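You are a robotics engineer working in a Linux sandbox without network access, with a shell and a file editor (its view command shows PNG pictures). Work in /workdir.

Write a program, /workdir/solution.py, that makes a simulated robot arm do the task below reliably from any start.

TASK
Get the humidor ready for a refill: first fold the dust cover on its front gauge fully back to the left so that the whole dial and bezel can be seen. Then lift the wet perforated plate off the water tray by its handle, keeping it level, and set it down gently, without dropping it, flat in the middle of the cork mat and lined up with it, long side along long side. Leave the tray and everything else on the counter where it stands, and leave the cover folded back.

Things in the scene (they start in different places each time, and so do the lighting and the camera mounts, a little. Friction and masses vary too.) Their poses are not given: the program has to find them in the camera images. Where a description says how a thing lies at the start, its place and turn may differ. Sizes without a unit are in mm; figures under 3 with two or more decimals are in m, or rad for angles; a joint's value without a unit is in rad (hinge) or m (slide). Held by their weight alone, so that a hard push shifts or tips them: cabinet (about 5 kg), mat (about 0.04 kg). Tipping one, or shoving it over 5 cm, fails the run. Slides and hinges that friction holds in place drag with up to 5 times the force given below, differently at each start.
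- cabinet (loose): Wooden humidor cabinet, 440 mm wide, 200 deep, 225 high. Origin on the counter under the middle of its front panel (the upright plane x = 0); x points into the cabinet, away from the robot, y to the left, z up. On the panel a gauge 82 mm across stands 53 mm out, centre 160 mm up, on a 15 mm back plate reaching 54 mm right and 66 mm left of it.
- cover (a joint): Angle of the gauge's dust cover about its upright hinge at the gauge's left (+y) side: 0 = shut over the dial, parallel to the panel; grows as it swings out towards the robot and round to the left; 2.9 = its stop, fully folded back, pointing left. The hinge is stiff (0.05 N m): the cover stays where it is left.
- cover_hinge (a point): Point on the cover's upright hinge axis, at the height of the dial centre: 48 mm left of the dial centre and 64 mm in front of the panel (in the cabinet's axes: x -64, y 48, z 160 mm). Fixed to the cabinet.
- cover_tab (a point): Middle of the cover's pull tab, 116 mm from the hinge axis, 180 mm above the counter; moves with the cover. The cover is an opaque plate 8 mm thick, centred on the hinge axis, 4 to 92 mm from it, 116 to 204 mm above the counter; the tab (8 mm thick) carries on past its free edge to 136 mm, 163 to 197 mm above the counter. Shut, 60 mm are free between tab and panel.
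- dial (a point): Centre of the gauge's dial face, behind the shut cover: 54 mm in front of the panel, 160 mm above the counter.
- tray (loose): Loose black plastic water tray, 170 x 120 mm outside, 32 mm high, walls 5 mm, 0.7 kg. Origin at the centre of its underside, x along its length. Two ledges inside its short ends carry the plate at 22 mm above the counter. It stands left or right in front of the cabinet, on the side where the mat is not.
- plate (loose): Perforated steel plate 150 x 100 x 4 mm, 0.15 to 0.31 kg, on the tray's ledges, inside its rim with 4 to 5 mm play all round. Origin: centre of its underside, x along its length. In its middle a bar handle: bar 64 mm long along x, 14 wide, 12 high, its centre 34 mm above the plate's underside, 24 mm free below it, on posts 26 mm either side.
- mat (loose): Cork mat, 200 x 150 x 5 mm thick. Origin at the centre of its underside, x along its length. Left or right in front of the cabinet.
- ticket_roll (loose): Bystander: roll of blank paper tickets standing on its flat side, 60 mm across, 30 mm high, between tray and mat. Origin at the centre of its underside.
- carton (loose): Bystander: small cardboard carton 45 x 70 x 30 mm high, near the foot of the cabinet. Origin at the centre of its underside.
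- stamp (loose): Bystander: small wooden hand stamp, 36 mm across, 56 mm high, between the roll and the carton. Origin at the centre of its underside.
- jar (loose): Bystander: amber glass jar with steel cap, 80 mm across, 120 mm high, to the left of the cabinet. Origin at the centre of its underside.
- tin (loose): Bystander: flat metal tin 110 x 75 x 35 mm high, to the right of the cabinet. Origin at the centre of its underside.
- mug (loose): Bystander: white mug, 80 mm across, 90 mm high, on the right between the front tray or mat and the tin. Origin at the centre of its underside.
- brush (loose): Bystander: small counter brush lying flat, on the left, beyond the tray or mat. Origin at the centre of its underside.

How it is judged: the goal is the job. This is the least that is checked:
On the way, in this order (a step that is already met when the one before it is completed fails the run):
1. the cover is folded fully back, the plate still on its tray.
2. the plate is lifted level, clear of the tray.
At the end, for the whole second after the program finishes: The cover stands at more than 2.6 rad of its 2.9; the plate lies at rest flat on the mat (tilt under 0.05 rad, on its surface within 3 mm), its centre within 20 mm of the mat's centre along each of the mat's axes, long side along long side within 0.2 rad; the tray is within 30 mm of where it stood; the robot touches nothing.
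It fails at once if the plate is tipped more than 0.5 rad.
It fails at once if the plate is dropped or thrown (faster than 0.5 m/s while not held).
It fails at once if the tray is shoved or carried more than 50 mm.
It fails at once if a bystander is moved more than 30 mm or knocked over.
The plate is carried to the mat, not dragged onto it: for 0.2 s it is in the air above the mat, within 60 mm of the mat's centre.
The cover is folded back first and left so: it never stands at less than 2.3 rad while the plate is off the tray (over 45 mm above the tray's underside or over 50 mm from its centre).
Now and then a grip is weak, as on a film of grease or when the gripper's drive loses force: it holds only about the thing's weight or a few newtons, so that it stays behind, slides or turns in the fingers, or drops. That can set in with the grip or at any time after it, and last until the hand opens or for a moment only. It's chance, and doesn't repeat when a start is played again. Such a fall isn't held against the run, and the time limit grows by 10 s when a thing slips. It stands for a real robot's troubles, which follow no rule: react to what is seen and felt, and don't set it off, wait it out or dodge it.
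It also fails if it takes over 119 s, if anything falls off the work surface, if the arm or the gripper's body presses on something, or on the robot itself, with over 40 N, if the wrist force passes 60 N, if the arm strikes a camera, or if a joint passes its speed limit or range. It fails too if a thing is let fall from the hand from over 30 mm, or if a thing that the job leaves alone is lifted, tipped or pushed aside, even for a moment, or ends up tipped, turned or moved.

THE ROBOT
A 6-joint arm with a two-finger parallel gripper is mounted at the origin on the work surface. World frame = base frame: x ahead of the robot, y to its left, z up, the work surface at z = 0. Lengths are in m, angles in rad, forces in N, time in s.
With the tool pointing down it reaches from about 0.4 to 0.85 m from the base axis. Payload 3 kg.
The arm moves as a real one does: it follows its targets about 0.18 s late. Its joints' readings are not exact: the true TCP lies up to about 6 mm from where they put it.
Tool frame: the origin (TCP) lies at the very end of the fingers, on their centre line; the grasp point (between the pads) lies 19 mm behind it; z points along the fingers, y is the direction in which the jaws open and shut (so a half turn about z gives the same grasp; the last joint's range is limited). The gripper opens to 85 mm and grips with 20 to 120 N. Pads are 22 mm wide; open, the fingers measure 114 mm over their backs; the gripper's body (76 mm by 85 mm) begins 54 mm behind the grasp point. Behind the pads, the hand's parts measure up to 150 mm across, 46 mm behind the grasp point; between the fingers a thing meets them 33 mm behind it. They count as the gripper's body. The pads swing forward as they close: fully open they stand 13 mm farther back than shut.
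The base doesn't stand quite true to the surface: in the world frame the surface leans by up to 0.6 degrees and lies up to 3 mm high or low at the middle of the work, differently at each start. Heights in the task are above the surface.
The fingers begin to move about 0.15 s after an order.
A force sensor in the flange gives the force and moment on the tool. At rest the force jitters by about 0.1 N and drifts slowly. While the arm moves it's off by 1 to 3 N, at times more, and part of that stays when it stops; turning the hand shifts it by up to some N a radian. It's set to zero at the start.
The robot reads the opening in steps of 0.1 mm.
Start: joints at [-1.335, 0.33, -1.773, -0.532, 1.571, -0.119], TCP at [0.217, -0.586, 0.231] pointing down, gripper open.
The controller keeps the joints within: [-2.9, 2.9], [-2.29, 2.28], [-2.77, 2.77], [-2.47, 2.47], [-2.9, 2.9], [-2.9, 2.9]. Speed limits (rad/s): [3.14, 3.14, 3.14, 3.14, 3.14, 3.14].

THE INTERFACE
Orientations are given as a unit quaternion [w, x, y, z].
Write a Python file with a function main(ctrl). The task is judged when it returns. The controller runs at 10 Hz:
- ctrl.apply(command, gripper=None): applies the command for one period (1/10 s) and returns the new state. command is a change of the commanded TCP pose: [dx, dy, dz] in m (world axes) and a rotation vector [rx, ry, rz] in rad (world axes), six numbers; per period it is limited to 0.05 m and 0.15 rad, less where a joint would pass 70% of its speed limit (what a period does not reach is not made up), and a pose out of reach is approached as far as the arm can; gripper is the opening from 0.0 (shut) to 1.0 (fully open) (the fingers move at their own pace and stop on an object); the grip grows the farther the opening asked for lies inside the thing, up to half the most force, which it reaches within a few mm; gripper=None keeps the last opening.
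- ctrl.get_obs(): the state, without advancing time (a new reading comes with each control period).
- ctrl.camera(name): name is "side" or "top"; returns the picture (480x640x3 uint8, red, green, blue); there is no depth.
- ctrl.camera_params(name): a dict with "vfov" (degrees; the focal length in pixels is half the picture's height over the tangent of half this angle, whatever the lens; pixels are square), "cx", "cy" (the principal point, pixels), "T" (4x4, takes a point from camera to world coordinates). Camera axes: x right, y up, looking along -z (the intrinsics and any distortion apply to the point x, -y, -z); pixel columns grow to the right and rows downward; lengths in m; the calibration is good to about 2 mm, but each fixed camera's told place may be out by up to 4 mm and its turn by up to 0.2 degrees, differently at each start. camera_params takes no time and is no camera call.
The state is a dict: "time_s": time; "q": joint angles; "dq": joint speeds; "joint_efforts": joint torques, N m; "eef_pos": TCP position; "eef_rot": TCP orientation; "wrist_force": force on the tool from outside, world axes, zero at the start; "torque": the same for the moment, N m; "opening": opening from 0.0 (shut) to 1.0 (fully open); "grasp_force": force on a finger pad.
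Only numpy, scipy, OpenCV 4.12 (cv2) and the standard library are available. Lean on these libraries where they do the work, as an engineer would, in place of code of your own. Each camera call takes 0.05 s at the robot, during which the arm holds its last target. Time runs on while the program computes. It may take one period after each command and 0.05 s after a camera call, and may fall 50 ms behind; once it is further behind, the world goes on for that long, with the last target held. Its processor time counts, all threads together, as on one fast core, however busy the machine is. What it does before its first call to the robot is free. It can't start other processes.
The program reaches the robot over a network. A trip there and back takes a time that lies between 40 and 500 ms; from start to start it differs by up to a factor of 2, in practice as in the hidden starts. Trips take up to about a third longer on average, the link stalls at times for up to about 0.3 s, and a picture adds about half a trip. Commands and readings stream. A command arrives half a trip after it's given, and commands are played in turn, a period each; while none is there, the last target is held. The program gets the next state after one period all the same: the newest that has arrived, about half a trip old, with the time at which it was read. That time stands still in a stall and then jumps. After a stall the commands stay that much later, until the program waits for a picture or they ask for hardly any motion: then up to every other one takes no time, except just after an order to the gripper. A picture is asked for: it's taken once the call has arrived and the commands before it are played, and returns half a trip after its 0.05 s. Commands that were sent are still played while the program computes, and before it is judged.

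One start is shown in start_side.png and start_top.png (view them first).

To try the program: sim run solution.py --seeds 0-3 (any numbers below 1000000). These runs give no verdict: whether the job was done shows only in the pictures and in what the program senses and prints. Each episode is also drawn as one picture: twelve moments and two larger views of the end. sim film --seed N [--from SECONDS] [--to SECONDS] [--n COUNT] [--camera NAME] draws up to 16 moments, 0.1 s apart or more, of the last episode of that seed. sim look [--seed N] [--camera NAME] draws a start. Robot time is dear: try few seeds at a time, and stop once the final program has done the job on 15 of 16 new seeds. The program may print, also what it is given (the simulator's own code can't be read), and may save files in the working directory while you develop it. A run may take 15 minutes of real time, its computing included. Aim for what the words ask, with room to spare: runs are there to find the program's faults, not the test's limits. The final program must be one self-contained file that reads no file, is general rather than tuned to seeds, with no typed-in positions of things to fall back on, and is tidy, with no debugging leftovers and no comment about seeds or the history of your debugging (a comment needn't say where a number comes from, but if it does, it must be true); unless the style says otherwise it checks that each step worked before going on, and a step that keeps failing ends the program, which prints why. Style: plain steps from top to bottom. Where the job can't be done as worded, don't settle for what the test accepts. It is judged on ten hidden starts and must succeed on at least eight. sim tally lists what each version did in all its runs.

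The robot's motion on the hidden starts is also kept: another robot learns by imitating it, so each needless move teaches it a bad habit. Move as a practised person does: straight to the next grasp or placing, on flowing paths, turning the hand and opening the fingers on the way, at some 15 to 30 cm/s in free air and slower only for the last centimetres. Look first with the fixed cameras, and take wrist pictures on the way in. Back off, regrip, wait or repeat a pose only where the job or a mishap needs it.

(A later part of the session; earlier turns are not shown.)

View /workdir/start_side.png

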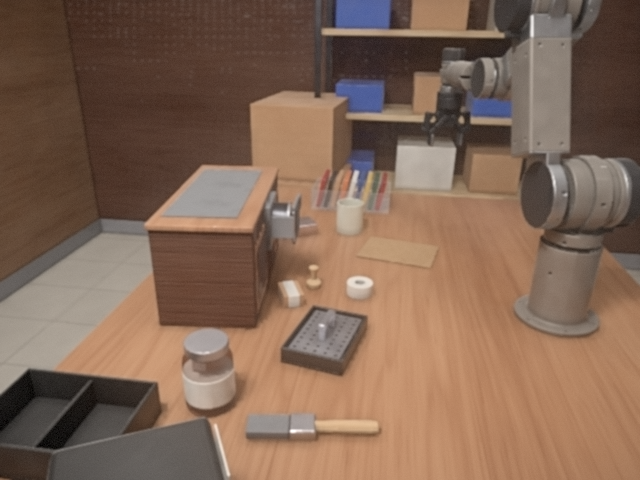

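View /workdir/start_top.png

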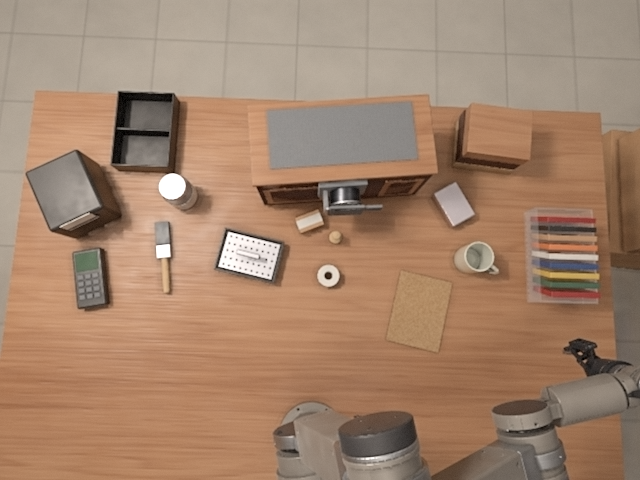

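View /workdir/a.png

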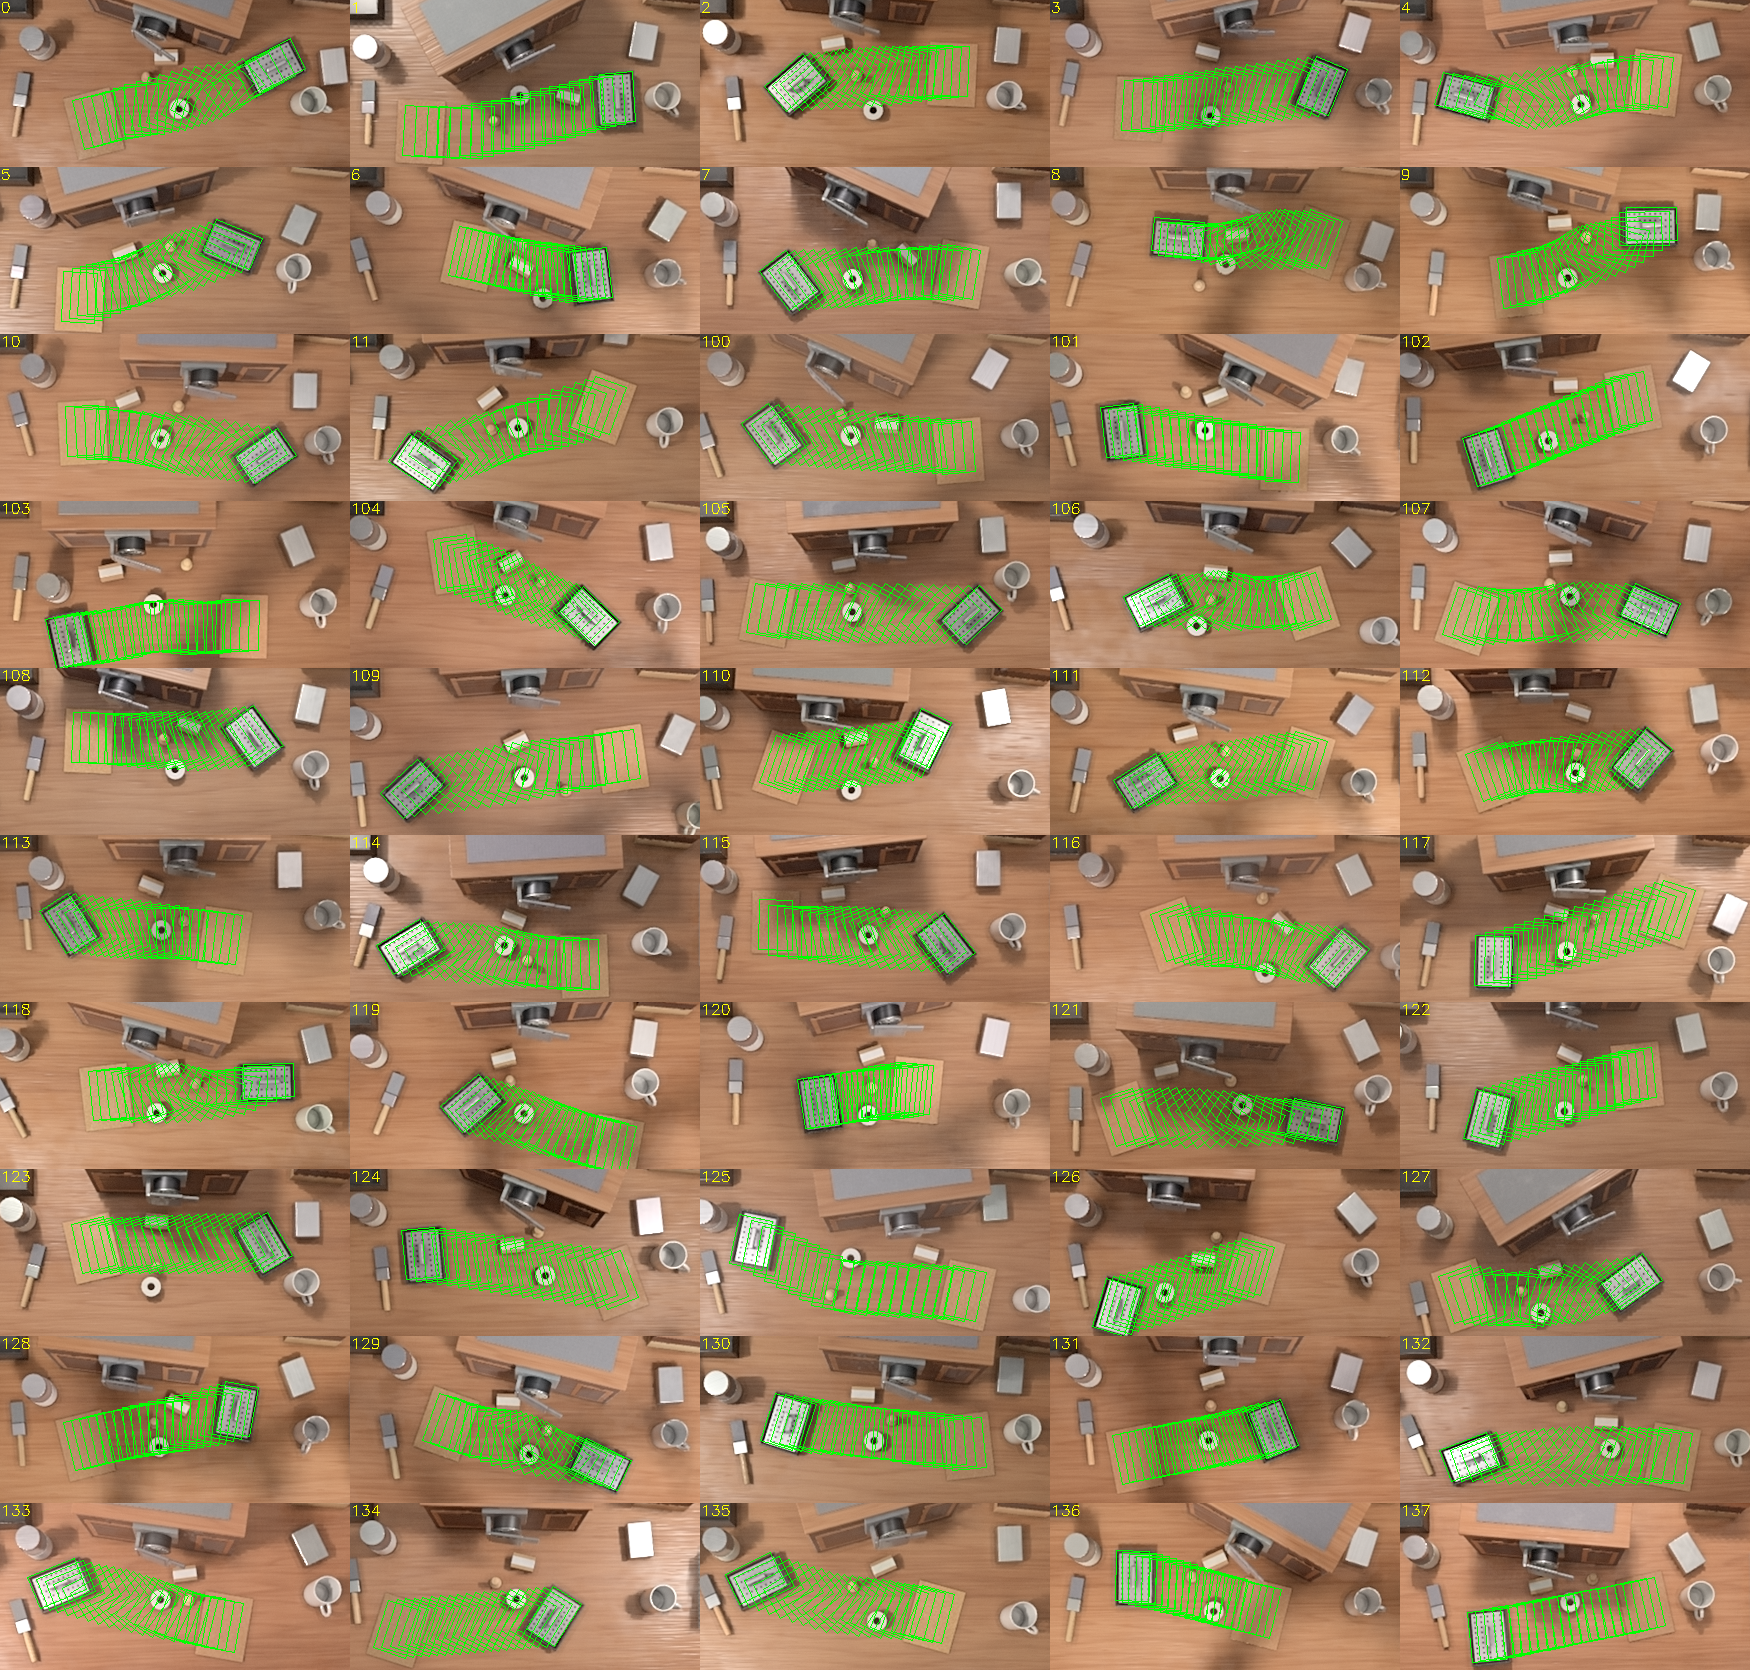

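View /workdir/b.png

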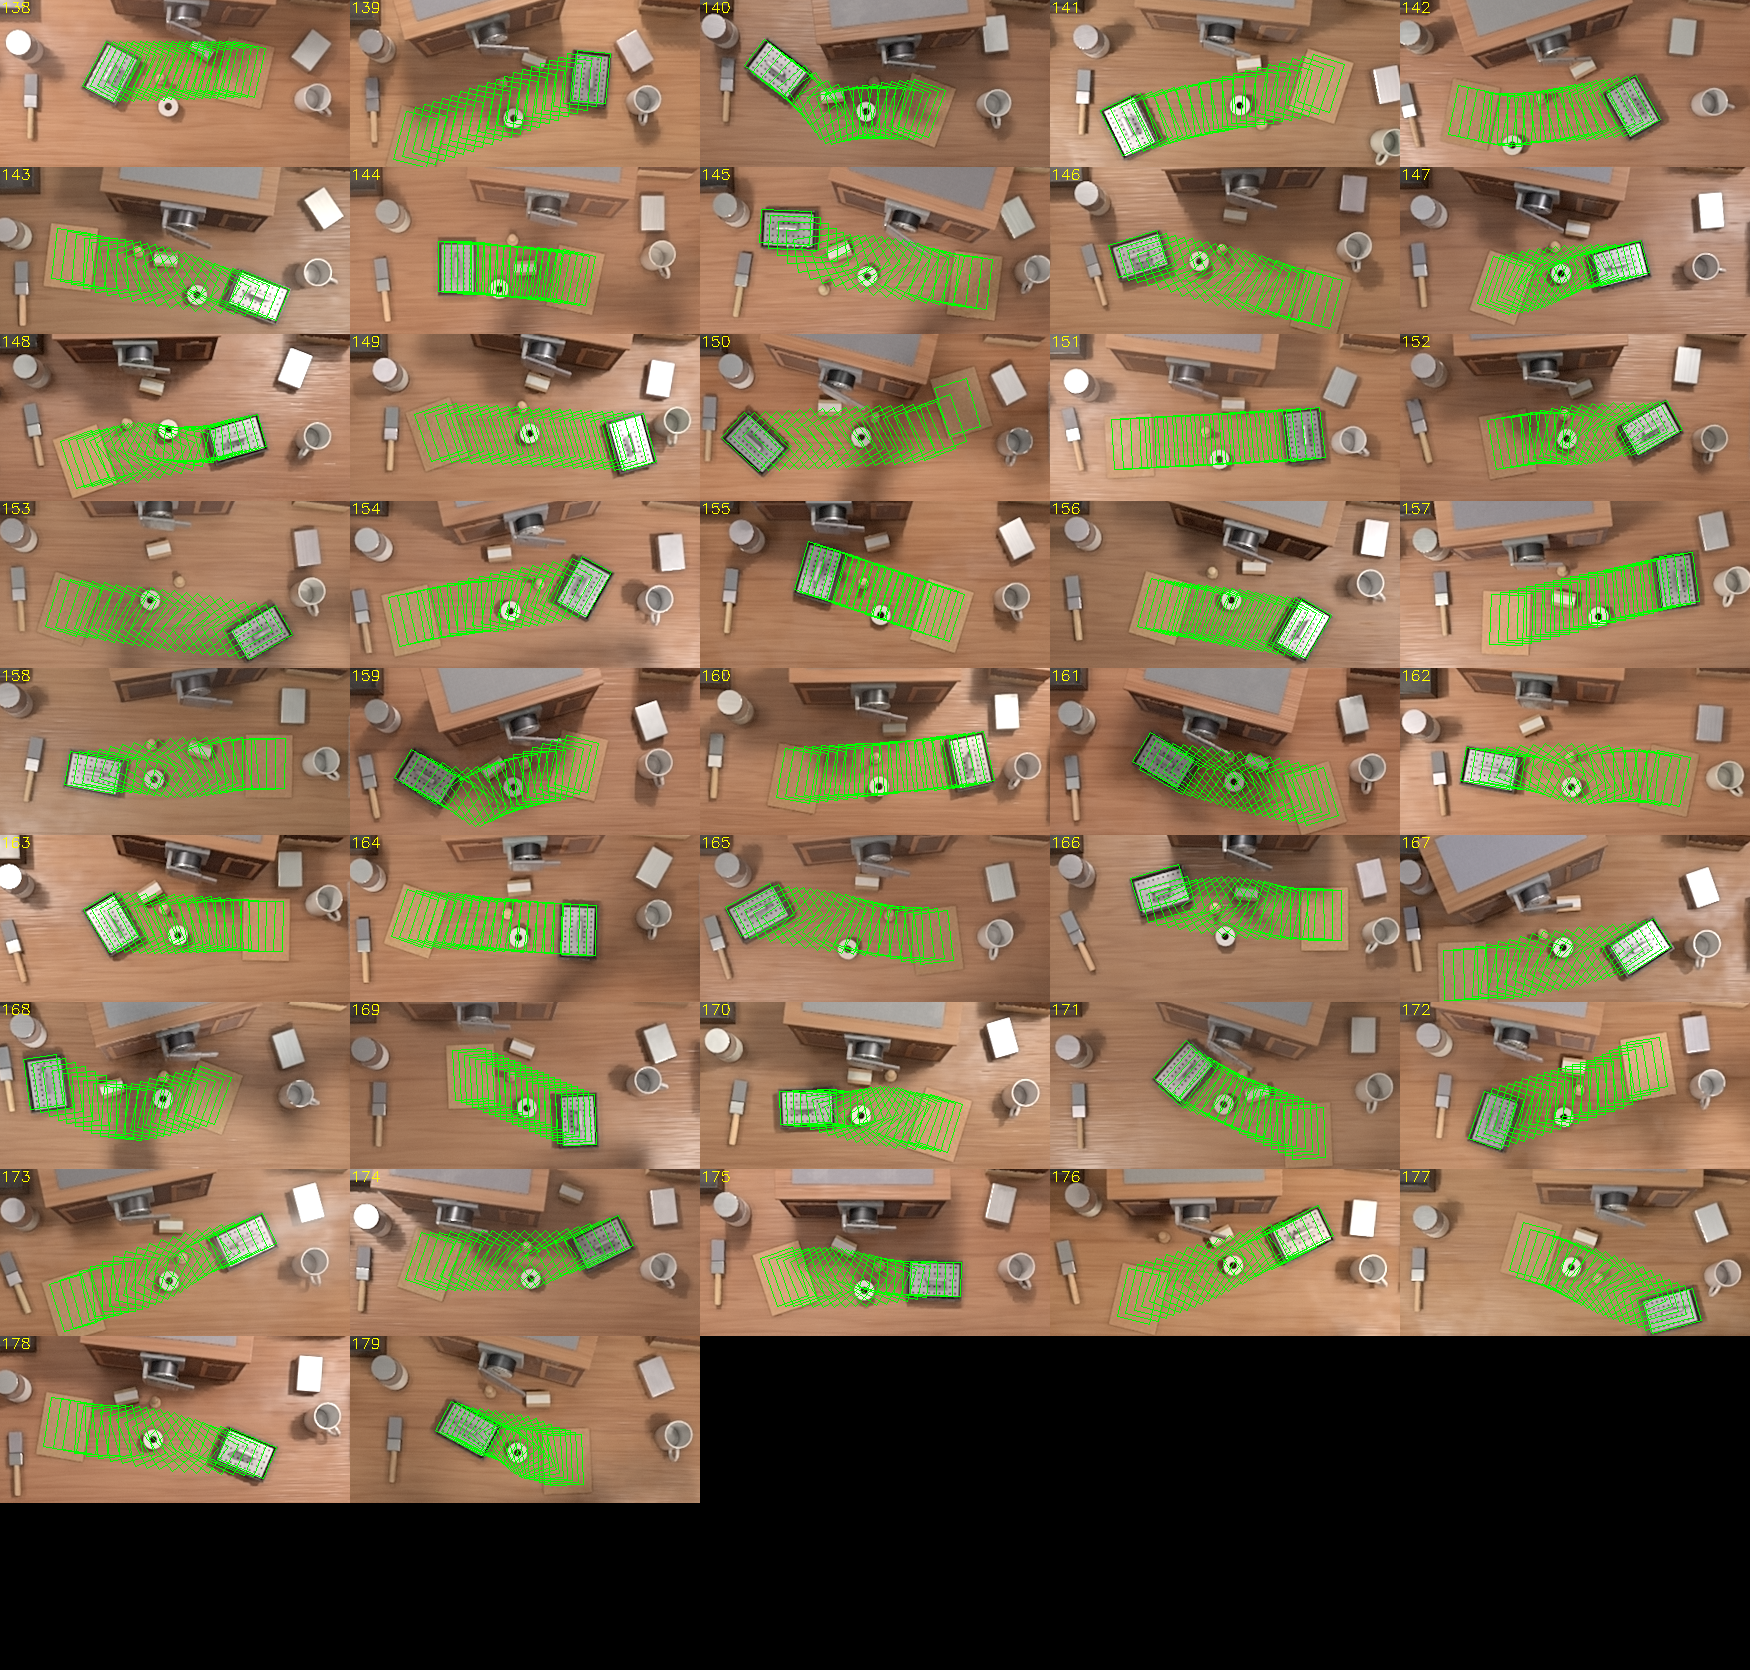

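```bash
cd /workdir; python3 - <<'E'
s=open('solution.py').read()
a=s.index("    guesses = np.array(list(grid))");b=s.index("    # One picture tells height")
s=s[:a]+'''    guesses = np.array(list(grid))
    plate, _ = best_fit(guesses[np.argsort(score(guesses))[-5:]])

    # Near matches lie a row or column off, and at the tilt mirrored in the line of sight.
    sight = plate[[0, 1, 3]] - view.params["T"][:3, 3]
    facing_camera = np.array([-sight[1], sight[0]]) / sight[2]
    rivals = [(*point[:2], plate[2], z, *tilt) for point in on_plate(plate, GRID_SHIFTS)[0]
              for tilt in (plate[4:], 2 * facing_camera - plate[4:])]
    plate = checked("plate", best_fit(np.vstack([plate, rivals])), 0.3)

'''+s[b:]
s=s.replace('''    z = LEDGE_HEIGHT
    rough''','''    def best_fit(starts):
        fits = [climb(lambda p: score(p)[0], start, (0.002, 0.002, 0.025, 0.008, 0.08, 0.08)) for start in starts]
        return max(fits, key=lambda fit: fit[1])

    z = LEDGE_HEIGHT
    rough''')
s=s.replace('''        sight = plate[[0, 1, 3]] - view.params["T"][:3, 3]
        plate[[0''','''        plate[[0''')
s=s.replace("    shifts = HOLE_PITCH * list(itertools.product((-1, 0, 1), repeat=2))\n","").replace("to_world(rough, shifts)","to_world(rough, GRID_SHIFTS)")
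s=s.replace("MAT_SIZE = ","GRID_SHIFTS = HOLE_PITCH * list(itertools.product((-1, 0, 1), repeat=2))\nMAT_SIZE = ",1)
open('solution.py','w').write(s)
E
python3 off.py | head -12
cat > wrap.py <<'E'

import pickle,os,sys
_main=main
class Proxy:
    def __init__(s,c): s.c=c;s.log=[];s.pics=[];s.n=0;s.k=0;s.g=1;s.did=False
    def get_obs(s): return s.c.get_obs()
    def camera_params(s,n): return s.c.camera_params(n)
    def camera(s,n):
        im=s.c.camera(n);s.pics.append((s.c.camera_params(n),im));return im
    def apply(s,cmd,g=None):
        f=sys._getframe(1);names=[]
        while f: names.append(f.f_code.co_name);f=f.f_back
        tag=[n for n in names if n in('fold_cover','take_plate','place_plate','let_go','look_again','do_job')][0]+'.'+names[1]
        if DROP and not s.did and tag=='place_plate.follow':
            s.k+=1
            if s.k==DROP: g=.3
            if s.k==DROP+2: g=0.;s.did=True
        t=sys._getframe(1).f_locals['target'].copy()
        o=s.c.apply(cmd,g);s.log.append((tag,t,o));return o
def main(ctrl):
    p=Proxy(ctrl);name='data/r%05d.pkl'%(int(ctrl.camera_params('top')['T'][0,3]*1e7)%100000);print(name)
    try: _main(p)
    finally: pickle.dump((p.log,p.pics),open(name,'wb'))
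E
cat > mk.sh <<'E'
(cat solution.py; echo "DROP=${1:-0}"; cat wrap.py) > dev.py
E
cat > an.py <<'E'
import sys,pickle
from solution import *
np.set_printoptions(suppress=True,linewidth=200,precision=3)
class C:
    def __init__(s,d): s.d=d
    def camera_params(s,n): return s.d[0]
    def camera(s,n): return s.d[1]
ims=[]
for f in sys.argv[1:]:
    L,P=pickle.load(open(f,'rb'));v=View(C(P[0]));cab=find_cabinet(v);pl=find_plate_on_tray(v);mat=find_mat(v,pl)
    S=lambda t:[l for l in L if l[0].startswith(t)]
    dur={k:sum(l[0]==k for l in L)/10 for k in dict.fromkeys(l[0] for l in L)}
    print(f,'a0',round(find_cover(v,cab),2),' '.join(f'{k[:2]}{k[k.index("."):][:3]}={d}' for k,d in dur.items()))
    F=S('fold_cover.feel');e=F[-1][2] if F else S('fold_cover')[-1][2]
    loc=to_local(cab,e['eef_pos'][:2])-HINGE;n=np.array([-np.cos(2.9),np.sin(2.9)])
    i0=len(S('fold_cover'));pk=max(np.linalg.norm(l[2]['torque'][:2]) for l in L[i0-3:i0+12]);sw=max(np.linalg.norm(l[2]['torque'][:2]) for l in S('fold_cover.follow'))
    print('  stop offset mm %.1f peakM %.2f sweepM %.2f'%(loc@n*1e3,pk,sw),'approach Fmax %.1f'%max(np.linalg.norm(l[2]['wrist_force']) for l in S('take_plate')[10:]))
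    G=[l[2] for l in S('place_plate')]
    if G:
        gf=[o['grasp_force'] for o in G];op=[o['opening']*85 for o in G]
        print('  grip %.1f..%.1f open %.1f..%.1f touch z %.1f'%(min(gf),max(gf),min(op),max(op),G[-1]['eef_pos'][2]*1e3),'peakFz %.1f'%max(l[2]['wrist_force'][2] for l in S('place')+S('let_go')))
    if len(P)>1:
        w=View(C(P[-1]));c2=find_cabinet(w)
        try: a=find_cover(w,c2)
        except Failure as e: a=-1
        z=.009;rough=search(w,hole_model(w),z,[(c-.12,c+.12) for c in mat[:2]],.002,mat[2]+np.linspace(-.1,.1,9));p,sc=fit_level_plate(w,rough,z)
        print('  cab moved',(c2-cab)*1e3,'cover %.2f'%a,'plate off',to_local(mat,p[:2])*1e3,'%.3f score %.2f'%(p[2]-mat[2],sc))
    ims.append(np.hstack([P[0][1][60:380,130:560],P[-1][1][60:380,130:560]]))
if len(ims)%2: ims.append(ims[0]*0)
cv2.imwrite('a.png',np.vstack([np.hstack(ims[i:i+2]) for i in range(0,len(ims),2)])[...,::-1])
E
cat > go.sh <<'E'
sh mk.sh $2; sim run dev.py --seeds $1 > out.txt; grep -v -e drawn -e printed out.txt | sed 's/(forces.*limit)//'; python3 an.py $(grep -o 'data/r.*pkl' out.txt)
E
sh go.sh 0-3
```

View /workdir/a.png

```text
0 0.014 -1.09 0.25 clear [0.373 0.154 0.209] rmin 0.427 [-0.     0.     0.001  0.001  0.     0.   ] 1.2
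1 0.014 0.06 -0.05 clear [0.259 0.034 0.137] rmin 0.375 [-0.     0.     0.001  0.002  0.     0.   ] 1.1
2 0.014 -0.86 -0.05 clear [0.082 0.077 0.313] rmin 0.517 [-0.    -0.     0.001  0.001  0.     0.   ] 1.1
3 0.014 -0.39 -0.05 clear [0.258 0.076 0.146] rmin 0.454 [-0.     0.     0.001  0.001  0.     0.   ] 1.2
4 0.014 1.3 -0.12 clear [0.127 0.018 0.244] rmin 0.462 [-0.    -0.    -0.     0.002  0.     0.   ] 1.2
5 0.014 1.18 -0.05 clear [0.27  0.076 0.105] rmin 0.424 [-0.001  0.001  0.001  0.004  0.     0.   ] 1.2
6 0.014 0.12 -0.23 clear [0.284 0.039 0.039] rmin 0.451 [-0.     0.001  0.007  0.003  0.     0.   ] 1.3
7 0.014 0.66 -0.18 clear [0.167 0.151 0.376] rmin 0.42 [-0.    -0.001 -0.005  0.004  0.     0.   ] 1.3
8 0.064 -0.09 1.23 clear [0.026 0.026 0.299] rmin 0.529 [-0.001 -0.     0.001  0.003  0.     0.   ] 1.3
9 0.014 1.58 0.11 clear [0.373 0.17  0.186] rmin 0.432 [-0.001  0.001  0.001  0.005  0.     0.   ] 1.3
10 0.014 -0.97 0.05 clear [0.237 0.056 0.133] rmin 0.421 [ 0.     0.    -0.005  0.001  0.     0.   ] 1.1
11 0.014 0.96 -0.36 clear [0.17  0.13  0.278] rmin 0.436 [-0.    -0.001  0.001  0.003  0.     0.   ] 1.1
seed 0: ran (20.17 s, 0.74 s of it while the program computed)
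  peaks : {'wrist_N': 26.45, 'joint_speed': 0.29}
    data/r82254.pkl
    Done: the cover is folded back and the plate lies on the mat.
seed 1: ran (26.77 s, 2.23 s of it while the program computed)
  peaks : {'wrist_N': 13.35, 'joint_speed': 0.24}
    data/r01701.pkl
    The plate is not seen in its place; looking again.
    Done: the cover is folded back and the plate lies on the mat.
seed 2: ran (20.92 s, 0.73 s of it while the program computed)
  peaks : {'wrist_N': 15.56, 'joint_speed': 0.36}
    data/r37049.pkl
    Done: the cover is folded back and the plate lies on the mat.
seed 3: ran (22.84 s, 0.76 s of it while the program computed)
  peaks : {'wrist_N': 23.65, 'joint_speed': 0.26}
    data/r23613.pkl
    Done: the cover is folded back and the plate lies on the mat.
4 run
data/r82254.pkl a0 0.32 fo.fo=5.4 fo.fe=1.2 fo.fo=0.1 ta.fo=3.2 ta.ho=0.9 pl.fo=3.7 pl.fe=1.1 pl.pl=0.1 le.ho=0.2 le.fo=1.0
  stop offset mm -17.2 peakM 1.33 sweepM 0.69 approach Fmax 8.3
  grip 18.7..65.0 open 12.4..13.5 touch z 32.1 peakFz 26.0
  cab moved [ 0.727  0.524 -5.191] cover 2.88 plate off [ 0.275 -1.797] -0.028 score 0.41
data/r01701.pkl a0 0.12 fo.fo=5.4 fo.fe=2.6 fo.fo=0.1 ta.fo=2.1 ta.ho=0.8 pl.fo=3.7 pl.fe=3.1 pl.pl=0.1 le.ho=0.2 le.fo=1.0 do.ho=0.2 lo.fo=2.4
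  stop offset mm -10.7 peakM 2.15 sweepM 0.63 approach Fmax 9.1
  grip 24.6..61.3 open 12.7..13.4 touch z 24.8 peakFz 13.1
  cab moved [ 0.605  0.309 -3.182] cover 2.88 plate off [-5.082  2.734] -0.009 score 0.82
data/r37049.pkl a0 0.22 fo.fo=5.6 fo.fe=0.9 fo.fo=0.1 ta.fo=2.2 ta.ho=0.8 pl.fo=3.3 pl.fe=3.7 pl.pl=0.1 le.ho=0.2 le.fo=1.0
  stop offset mm -17.5 peakM 1.81 sweepM 0.67 approach Fmax 12.1
  grip 59.8..61.9 open 12.7..12.7 touch z 22.2 peakFz 14.5
  cab moved [ 0.682  0.322 -3.375] cover 2.90 plate off [10.431 -1.905] -0.001 score 0.16
data/r23613.pkl a0 0.04 fo.fo=5.5 fo.fe=2.9 fo.fo=0.1 ta.fo=2.5 ta.ho=0.8 pl.fo=3.8 pl.fe=2.9 pl.pl=0.1 le.ho=0.2 le.fo=1.0
  stop offset mm -10.6 peakM 2.02 sweepM 0.43 approach Fmax 10.8
  grip 59.5..61.4 open 12.6..12.6 touch z 25.4 peakFz 22.8
  cab moved [ 0.536  0.478 -3.437] cover 2.90 plate off [ 4.106 -6.743] -0.004 score 0.60
```

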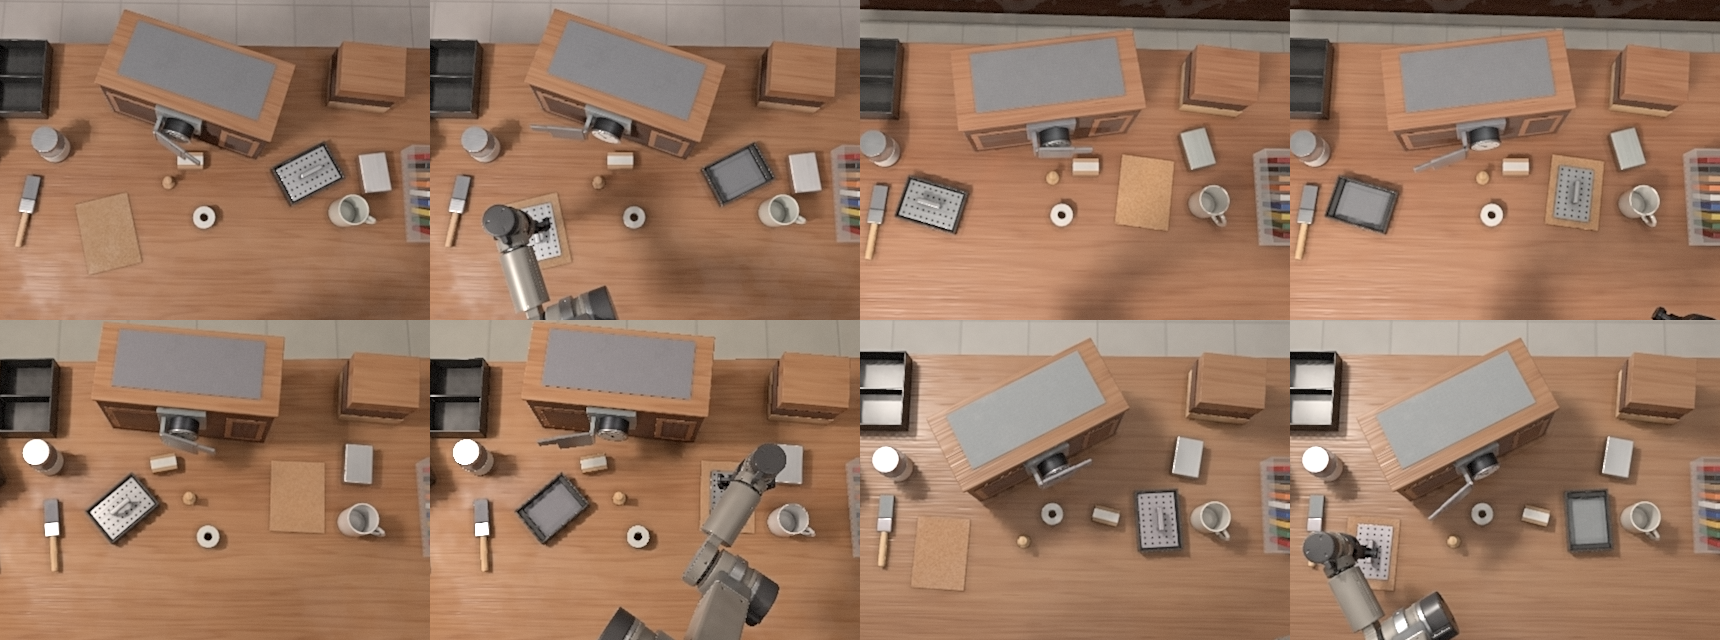

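```bash
cd /workdir; cat > tr.py <<'E'
import pickle,numpy as np,sys
np.set_printoptions(suppress=True,linewidth=200)
L,P=pickle.load(open(sys.argv[1],'rb'))
for tag,t,o in L:
  if any(tag.startswith(a) for a in sys.argv[2:]): print(tag[:2]+tag[tag.index('.'):][:3],'%.2f'%o['time_s'],(t[:3]*1e3).round(0),((o['eef_pos']-t[:3])*1e3).round(1),o['wrist_force'].round(1),o['torque'].round(2),'%.1f %.1f'%(o['opening']*85,o['grasp_force']))
E
python3 tr.py data/r82254.pkl take_plate.hold place let; echo; python3 tr.py data/r01701.pkl take_plate.hold place | awk '{print $(NF-1),$NF}' | tr '\n' ';'
```

```text
ta.ho 11.09 [ 555. -328.   41.] [-0.   8.3 37.2] [-0.6 -0.8  0.2] [0.02 0.02 0.  ] 44.0 0.0
ta.ho 11.19 [ 555. -328.   41.] [ 0.8  5.6 25.9] [-1.9  1.  -0.3] [0.01 0.02 0.01] 44.0 0.0
ta.ho 11.29 [ 555. -328.   41.] [ 0.6  3.3 15.6] [-1.6 -0.3  0. ] [0.   0.03 0.01] 44.0 0.0
ta.ho 11.39 [ 555. -328.   41.] [0.3 1.7 7.9] [-0.9 -0.   0. ] [0.01 0.01 0.  ] 44.0 0.0
ta.ho 11.47 [ 555. -328.   41.] [0.1 0.9 4.2] [-0.6  0.1 -1.3] [ 0.01  0.02 -0.  ] 44.0 0.0
ta.ho 11.57 [ 555. -328.   41.] [0.  0.4 2.1] [-0.9  0.5  0.2] [0.02 0.02 0.01] 44.0 0.0
ta.ho 11.67 [ 555. -328.   41.] [0.  0.  1.2] [-0.9 -0.   0.5] [0.01 0.02 0.01] 32.1 0.0
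ta.ho 11.79 [ 555. -328.   41.] [ 0.2 -0.3  1. ] [-6.3 -1.3  5.3] [-0.26  0.96  0.19] 13.5 17.0
ta.ho 11.90 [ 555. -328.   41.] [ 0.3 -0.5  1.2] [-0.4  0.5  1.1] [0.07 0.02 0.04] 12.8 59.5
pl.fo 11.97 [ 555. -328.   42.] [ 0.3 -0.5  0.3] [-0.6  0.1  1.1] [0.04 0.04 0.04] 12.8 59.5
pl.fo 12.07 [ 555. -328.   46.] [ 0.3 -0.5 -3.4] [-0.4  0.2  1.3] [0.04 0.04 0.04] 12.8 59.5
pl.fo 12.14 [ 555. -328.   54.] [  0.3  -0.5 -11.7] [-3.3  2.4 12.9] [0.39 0.52 0.05] 12.8 61.0
pl.fo 12.29 [ 555. -328.   65.] [  0.3  -0.5 -22.9] [-3.4  2.3 13.1] [0.39 0.52 0.05] 12.8 61.0
pl.fo 12.37 [ 554. -328.   77.] [  0.4  -0.6 -34.8] [-3.   2.3 13.1] [0.39 0.52 0.05] 12.8 61.0
pl.fo 12.47 [ 553. -326.   88.] [  1.7  -2.7 -45.7] [-3.4  2.5 13.3] [0.39 0.52 0.05] 12.8 61.0
pl.fo 12.57 [ 548. -318.   96.] [  6.7 -10.6 -53.5] [-3.2  2.3 13.3] [0.39 0.51 0.06] 12.8 61.0
pl.fo 12.68 [ 538. -302.   99.] [ 16.5 -26.3 -55.5] [ 0.   0.4 -3.6] [ 0.13 -0.2   0.09] 12.8 59.0
pl.fo 12.78 [ 525. -281.  100.] [ 29.7 -47.5 -48.5] [-1.   0.8 -2.7] [ 0.09 -0.12  0.05] 12.8 59.0
pl.fo 12.90 [ 511. -257.  100.] [ 43.2 -70.5 -35.6] [-1.1  0.2 -3.3] [-0.    0.03  0.  ] 12.8 59.1
pl.fo 13.00 [ 499. -233.  100.] [ 55.  -94.5 -23.2] [-0.6 -0.8 -2.9] [0.02 0.03 0.  ] 12.8 59.1
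pl.fo 13.10 [ 490. -208.  100.] [  63.7 -119.2   -9.6] [ 0.6  0.3 -2.1] [-0.05 -0.06  0.  ] 12.8 59.1
pl.fo 13.16 [ 483. -182.  100.] [  67.  -142.1   -4.8] [-0.1 -2.2 -0.9] [-0.19  0.04 -0.  ] 12.8 59.1
pl.fo 13.28 [ 476. -156.  100.] [  60.3 -150.8   -1.4] [-0.9 -0.6 -3.8] [-0.05  0.03 -0.01] 12.8 59.0
pl.fo 13.38 [ 470. -130.  100.] [  55.4 -158.2    0.8] [-0.1 -0.8 -2.7] [-0.04  0.02 -0.  ] 12.8 59.0
pl.fo 13.48 [ 464. -104.  100.] [  49.8 -162.5    1.5] [-2.7  0.7 -1.6] [-0.02  0.05  0.  ] 13.5 18.7
pl.fo 13.60 [457. -77. 100.] [  43.6 -161.     1.7] [-1.9  0.2 -3.9] [-0.02  0.06 -0.01] 12.4 64.5
pl.fo 13.69 [451. -51. 100.] [  41.8 -164.3    1.8] [-1.8  0.6 -2.2] [-0.01  0.07 -0.  ] 12.4 64.5
pl.fo 13.80 [445. -25. 100.] [  40.  -162.7    1.8] [-3.6 -2.9 -0.5] [-0.02  0.07  0.01] 12.4 64.5
pl.fo 13.88 [439.   1. 100.] [  40.8 -167.2    1.8] [-4.5 -2.3 -2.8] [-0.01  0.09  0.01] 12.4 64.5
pl.fo 13.98 [432.  28. 100.] [  40.9 -167.2    1.7] [-4.4 -0.9  0.9] [-0.02  0.09  0.01] 12.4 64.6
pl.fo 14.07 [426.  54. 100.] [  41.6 -169.3    1.7] [-2.7  0.4  0.3] [-0.02  0.11  0.01] 12.4 64.6
pl.fo 14.19 [420.  80. 100.] [  40.9 -164.7    1.7] [-4.4 -0.8 -2.5] [-0.04  0.13  0.02] 12.4 64.6
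pl.fo 14.29 [414. 106. 100.] [  41.2 -164.5    1.7] [-3.9 -0.4 -1.2] [-0.04  0.14  0.03] 12.4 64.6
pl.fo 14.39 [407. 133. 100.] [  41.6 -164.4    1.6] [-4.1 -2.4 -2. ] [-0.06  0.15  0.03] 12.4 64.6
pl.fo 14.48 [401. 159. 100.] [  42.4 -166.4    1.6] [-5.5 -1.  -1.2] [-0.06  0.17  0.03] 12.4 64.6
pl.fo 14.53 [395. 185. 100.] [  45.6 -178.9    1.9] [-4.3 -1.1 -1.4] [-0.07  0.17  0.05] 12.4 64.6
pl.fo 14.60 [389. 207.  98.] [  47.  -183.9    3.6] [-5.6 -1.4 -1.9] [-0.07  0.17  0.03] 12.4 64.6
pl.fo 14.72 [386. 222.  93.] [  43.6 -168.2    8.6] [-5.8 -4.1 -2.1] [-0.08  0.18  0.04] 12.4 64.6
pl.fo 14.90 [384. 229.  84.] [  34.1 -126.2   17.7] [-7.5 -4.4 -3.2] [-0.11  0.18  0.05] 12.4 64.6
pl.fo 14.97 [384. 230.  73.] [  29.7 -110.    29.1] [-6.9 -3.5 -1. ] [-0.11  0.18  0.06] 12.4 64.6
pl.fo 15.07 [384. 230.  61.] [ 21.4 -82.   41.6] [-7.7 -2.8 -1.7] [-0.12  0.26  0.06] 12.4 64.6
pl.fo 15.18 [384. 230.  49.] [ 16.3 -56.9  54.2] [-6.5 -2.6 -1.1] [-0.09  0.21  0.06] 12.4 64.6
pl.fo 15.28 [384. 230.  39.] [ 10.1 -35.5  60.8] [-6.1 -3.2 -2.1] [-0.05  0.21  0.06] 12.4 64.6
pl.fo 15.38 [384. 230.  34.] [  5.8 -20.1  61.3] [-5.9 -4.4 -1. ] [-0.06  0.23  0.06] 12.4 64.6
pl.fo 15.50 [384. 230.  31.] [ 3.3 -9.4 53.4] [-6.5 -4.2 -0.8] [-0.09  0.24  0.06] 12.4 64.6
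pl.fo 15.60 [384. 230.  31.] [ 3.2 -5.6 43.7] [-5.9 -4.6 -1.2] [-0.1   0.22  0.06] 12.4 64.6
pl.fe 15.70 [384. 230.  31.] [ 3.7 -3.8 33. ] [-6.5 -3.7 -1.3] [-0.1   0.22  0.07] 12.4 64.6
pl.fe 15.80 [384. 230.  31.] [ 4.1 -3.1 22.7] [-6.3 -3.2 -1.9] [-0.12  0.21  0.07] 12.4 64.6
pl.fe 15.86 [384. 230.  31.] [ 4.  -3.  17.4] [-6.1 -3.4 -2.5] [-0.11  0.22  0.06] 12.4 64.6
pl.fe 16.00 [384. 230.  31.] [ 3.5 -2.6  8.3] [-6.6 -3.9 -1.3] [-0.12  0.21  0.07] 12.4 64.6
pl.fe 16.09 [384. 230.  31.] [ 2.7 -1.9  4.9] [-6.1 -3.6 -1.7] [-0.12  0.22  0.06] 12.4 64.6
pl.fe 16.19 [384. 230.  31.] [ 1.9 -1.1  2.8] [-5.9 -4.  -2.1] [-0.13  0.21  0.06] 12.4 64.6
pl.fe 16.29 [384. 230.  31.] [ 1.4 -0.5  1.8] [-6.5 -4.3 -1.6] [-0.12  0.22  0.06] 12.4 64.6
pl.fe 16.35 [384. 230.  30.] [ 1.2 -0.3  2.1] [-6.6 -4.2 -1.5] [-0.13  0.23  0.07] 12.4 64.6
pl.fe 16.44 [384. 230.  30.] [ 1.  -0.1  2.4] [-6.9 -4.6 -0.8] [-0.12  0.17  0.05] 12.4 64.7
pl.fe 16.59 [384. 230.  30.] [1.  0.1 2.5] [-6.3 -4.8  0.3] [-0.14  0.15  0.06] 12.4 64.9
pl.fe 16.70 [384. 230.  30.] [1.  0.1 2.5] [-6.2 -4.8  0.9] [-0.15  0.14  0.06] 12.4 64.9
pl.pl 16.74 [384. 230.  32.] [ 1.   0.1 -0. ] [-6.2 -5.   1.5] [-0.17  0.15  0.05] 12.4 65.0
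le.ho 16.83 [384. 230.  32.] [ 1.1  0.1 -0.1] [-9.5 -5.3  8.8] [-0.28  0.75  0.06] 12.4 65.9
le.ho 16.99 [384. 230.  32.] [ 1.4  0.3 -0.1] [-13.  -7.  21.] [-0.53  1.44  0.06] 12.4 67.5
le.fo 17.08 [384. 230.  33.] [ 1.6  0.4 -1.6] [-14.2  -7.4  26. ] [-0.63  1.71  0.07] 12.4 68.1
le.fo 17.13 [384. 230.  40.] [ 1.6  0.4 -7.9] [-14.2  -7.1  25.1] [-0.62  1.67  0.06] 12.4 68.2
le.fo 17.23 [384. 230.  53.] [  1.6   0.4 -21.6] [-6.7 -4.6 10.8] [-0.06  0.3   0.06] 13.0 43.8
le.fo 17.37 [384. 230.  72.] [  1.1   0.1 -40.8] [-6.5 -4.3  0. ] [-0.14  0.21  0.06] 31.8 0.0
le.fo 17.48 [384. 230.  92.] [  0.5  -0.1 -60.7] [-6.  -3.8 -0.1] [-0.15  0.2   0.06] 43.9 0.0
le.fo 17.58 [384. 230. 111.] [ -0.   -0.3 -78. ] [-6.6 -3.9 -0.9] [-0.14  0.22  0.06] 44.0 0.0
le.fo 17.68 [384. 230. 124.] [  0.   -0.3 -87.8] [-7.6 -3.2 -0.9] [-0.13  0.23  0.06] 44.0 0.0
le.fo 17.77 [384. 230. 131.] [  0.2  -0.2 -86.4] [-6.8 -3.4 -1.5] [-0.12  0.22  0.07] 44.0 0.0
le.fo 17.84 [384. 230. 132.] [  0.1  -0.2 -79.7] [-6.  -3.3 -0.7] [-0.12  0.21  0.06] 44.0 0.0
le.fo 17.99 [384. 230. 132.] [ -3.   -1.4 -57.3] [-7.8 -2.9 -1.3] [-0.12  0.24  0.06] 44.0 0.0

44.0 0.0;44.0 0.0;44.0 0.0;44.0 0.0;44.0 0.0;30.8 0.0;17.1 0.0;12.7 59.6;12.7 61.1;12.7 61.3;12.7 61.3;12.7 61.3;12.7 61.3;12.7 61.3;12.7 59.5;12.7 59.5;12.7 59.5;12.7 59.5;12.7 59.5;12.7 59.5;12.7 59.5;12.7 59.5;12.7 59.5;12.7 59.5;12.7 59.5;12.7 59.5;12.7 59.5;12.7 59.5;12.7 59.5;12.7 59.5;12.7 59.5;12.7 59.5;12.7 59.5;12.7 59.5;12.7 59.5;12.7 59.5;12.7 59.5;12.7 59.5;12.7 59.5;12.7 59.5;12.7 59.5;12.7 59.5;12.7 59.4;13.4 29.9;13.4 24.8;13.4 24.7;13.4 24.7;13.4 24.7;13.4 24.7;13.4 24.7;13.4 24.7;13.4 24.7;13.4 24.7;13.4 24.7;13.4 24.7;13.4 24.7;13.4 24.7;13.4 24.7;13.4 24.7;13.4 24.7;13.4 24.7;13.4 24.7;13.4 24.7;13.4 24.8;13.4 24.8;13.4 24.8;13.4 24.8;13.4 24.7;13.4 24.7;13.4 24.7;13.4 24.7;13.4 24.7;13.4 24.7;13.4 24.8;13.4 24.8;13.4 24.6;13.4 24.8;
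```

```bash
cd /workdir; python3 - <<'E'
s=open('solution.py').read()
def rep(a,b):
    global s
    assert s.count(a)==1,a
    s=s.replace(a,b)
rep("COVER_STOP - 0.15\n","COVER_STOP - 0.165\n")
rep("arm.feel(onwards, 0.022,","arm.feel(onwards, 0.024,")
a=s.index("def place_plate(");b=s.index("def seen_in_place")
s=s[:a]+'''def place_plate(arm, cabinet, mat, width, yaw, doubt):
    """Lift the plate, carry it over the mat and lower it until it is felt to rest there; False if it was lost.
    The last `doubt` of the way down, where the mat may be met, is crept."""
    rest_height = MAT_TOP + PLATE_THICKNESS + grip_height(width)
    unloaded = arm.state["wrist_force"][2]
    grip_forces, hanging = [], []

    def lost():
        return arm.opening < width - 0.006

    def creep_height():
        """Higher once the pads' force has changed, for then the bar may have slid down between them."""
        slid = len(grip_forces) > 3 and np.ptp(grip_forces[3:]) > 4.5
        return rest_height + (LONGEST_SLIDE if slid else doubt)

    raised = arm.target.copy()
    raised[2] = max(CARRY_HEIGHT, raised[2] + 0.04)
    raised[4:6] = 0
    above = hand(mat[:2], CARRY_HEIGHT, yaw, 0)
    near = hand(mat[:2], creep_height(), yaw, 0)
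    for pose in arm.flow([(raised, SLOW), *travel(cabinet, raised, above, 0.07), (near, SLOW)]):
        if pose[2] < arm.target[2]:
            pose[2] = max(pose[2], creep_height())
        arm.step(pose)
        grip_forces.append(arm.state["grasp_force"])
        if lost():
            return False

    def resting():
        force = arm.state["wrist_force"][2]
        if arm.position[2] < arm.target[2] + 0.004:  # the force reading steadies once the arm has slowed
            hanging.append(force)
        return lost() or force > unloaded + 10 or (len(hanging) > 2 and force > np.median(hanging) + 2)

    if not arm.feel(np.array([0, 0, -1.0]), arm.target[2] - rest_height + 0.018, 0.0026, resting) or lost():
        return False
    arm.step(hand(mat[:2], arm.position[2], yaw, spread(width)))
    return True


def let_go(arm, width):
    """Open the fingers and draw the hand up and outwards, so that the camera sees the plate."""
    arm.hold(spread(width), 0.2)
    xy, yaw = arm.target[:2], arm.target[3]
    aside = turn(np.copysign(0.2, xy[1])) @ xy
    arm.follow([(hand(xy, 0.13, yaw, spread(width)), SWEEP), (hand(aside, 0.18, yaw, spread(width)), FAST)])


'''+s[b:]
rep('''    def follow(self, way, unless=lambda: False):
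        """One flowing move through a list of (hand pose, speed); False if `unless` broke it off."""''','''    def flow(self, way):
        """The targets, one a period, of a smooth move through a list of (hand pose, speed)."""''')
rep('''        for pose in gaussian_filter1d(path, 1.1, axis=0, mode="nearest", radius=2)[1:]:
            self.step(pose)
            if unless():
                return False
        return True
''','''        return gaussian_filter1d(path, 1.1, axis=0, mode="nearest", radius=2)[1:]

    def follow(self, way):
        for pose in self.flow(way):
            self.step(pose)
''')
rep("ATTEMPTS = 3","LONGEST_SLIDE = 0.022  # of the bar between the pads, before it falls out\nATTEMPTS = 3")
rep("< 0.012) and","< 0.014) and")
rep("score > 0.15","score > 0.25")
open('solution.py','w').write(s)
w=open('wrap.py').read()
w=w.replace("+'.'+names[1]","+'.'+names[1].replace('place_plate','place')")
open('wrap.py','w').write(w)
E
sh go.sh 4-7
```

View /workdir/a.png

```text
seed 4: ran (24.8 s, 0.72 s of it while the program computed)
  peaks : {'wrist_N': 10.9, 'joint_speed': 0.24}
    data/r36040.pkl
    Done: the cover is folded back and the plate lies on the mat.
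seed 5: ran (21.41 s, 0.72 s of it while the program computed)
  peaks : {'wrist_N': 14.17, 'joint_speed': 0.49}
    data/r28777.pkl
    Done: the cover is folded back and the plate lies on the mat.
seed 6: ran (22.62 s, 0.72 s of it while the program computed)
  peaks : {'wrist_N': 18.43, 'joint_speed': 0.49}
    data/r42114.pkl
    Done: the cover is folded back and the plate lies on the mat.
seed 7: ran (23.8 s, 0.7 s of it while the program computed)
  peaks : {'wrist_N': 26.18, 'joint_speed': 0.31}
    data/r93209.pkl
    Done: the cover is folded back and the plate lies on the mat.
4 run
data/r36040.pkl a0 0.22 fo.fo=5.3 fo.fe=2.9 fo.fo=0.1 ta.fo=2.5 ta.ho=0.7 pl.pl=3.7 pl.fe=5.1 le.ho=0.2 le.fo=1.4
  stop offset mm -10.2 peakM 1.65 sweepM 0.62 approach Fmax 5.0
  grip 17.6..64.9 open 12.6..13.6 touch z 30.9 peakFz 11.6
  cab moved [ 0.655  0.463 -3.869] cover 2.90 plate off [ 3.42  -2.895] -0.011 score 0.85
data/r28777.pkl a0 0.02 fo.fo=5.7 fo.fe=2.4 fo.fo=0.1 ta.fo=2.6 ta.ho=0.8 pl.pl=3.5 pl.fe=1.7 le.ho=0.2 le.fo=1.3
  stop offset mm -13.2 peakM 2.22 sweepM 0.80 approach Fmax 6.9
  grip 59.6..61.4 open 12.6..12.6 touch z 28.8 peakFz 12.7
  cab moved [ 0.383  0.277 -2.417] cover 2.90 plate off [ 3.311 -3.435] -0.009 score 0.84
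data/r42114.pkl a0 0.38 fo.fo=5.2 fo.fe=2.9 fo.fo=0.1 ta.fo=1.5 ta.ho=0.9 pl.pl=3.4 pl.fe=3.5 le.ho=0.2 le.fo=1.5
  stop offset mm -13.0 peakM 1.99 sweepM 0.34 approach Fmax 7.5
  grip 64.5..67.1 open 62.4..62.4 touch z 20.2 peakFz 18.5
  cab moved [ 0.782  0.394 -4.318] cover 2.86 plate off [-0.865 -2.432] -0.005 score 0.83
data/r93209.pkl a0 0.12 fo.fo=5.6 fo.fe=2.5 fo.fo=0.1 ta.fo=2.1 ta.ho=1.0 pl.pl=3.6 pl.fe=4.2 le.ho=0.2 le.fo=1.4
  stop offset mm -14.2 peakM 1.66 sweepM 0.60 approach Fmax 5.0
  grip 58.9..60.7 open 12.8..12.8 touch z 20.9 peakFz 25.2
  cab moved [ 0.657  0.068 -3.756] cover 2.90 plate off [ 1.492 -3.211] -0.009 score 0.87
```

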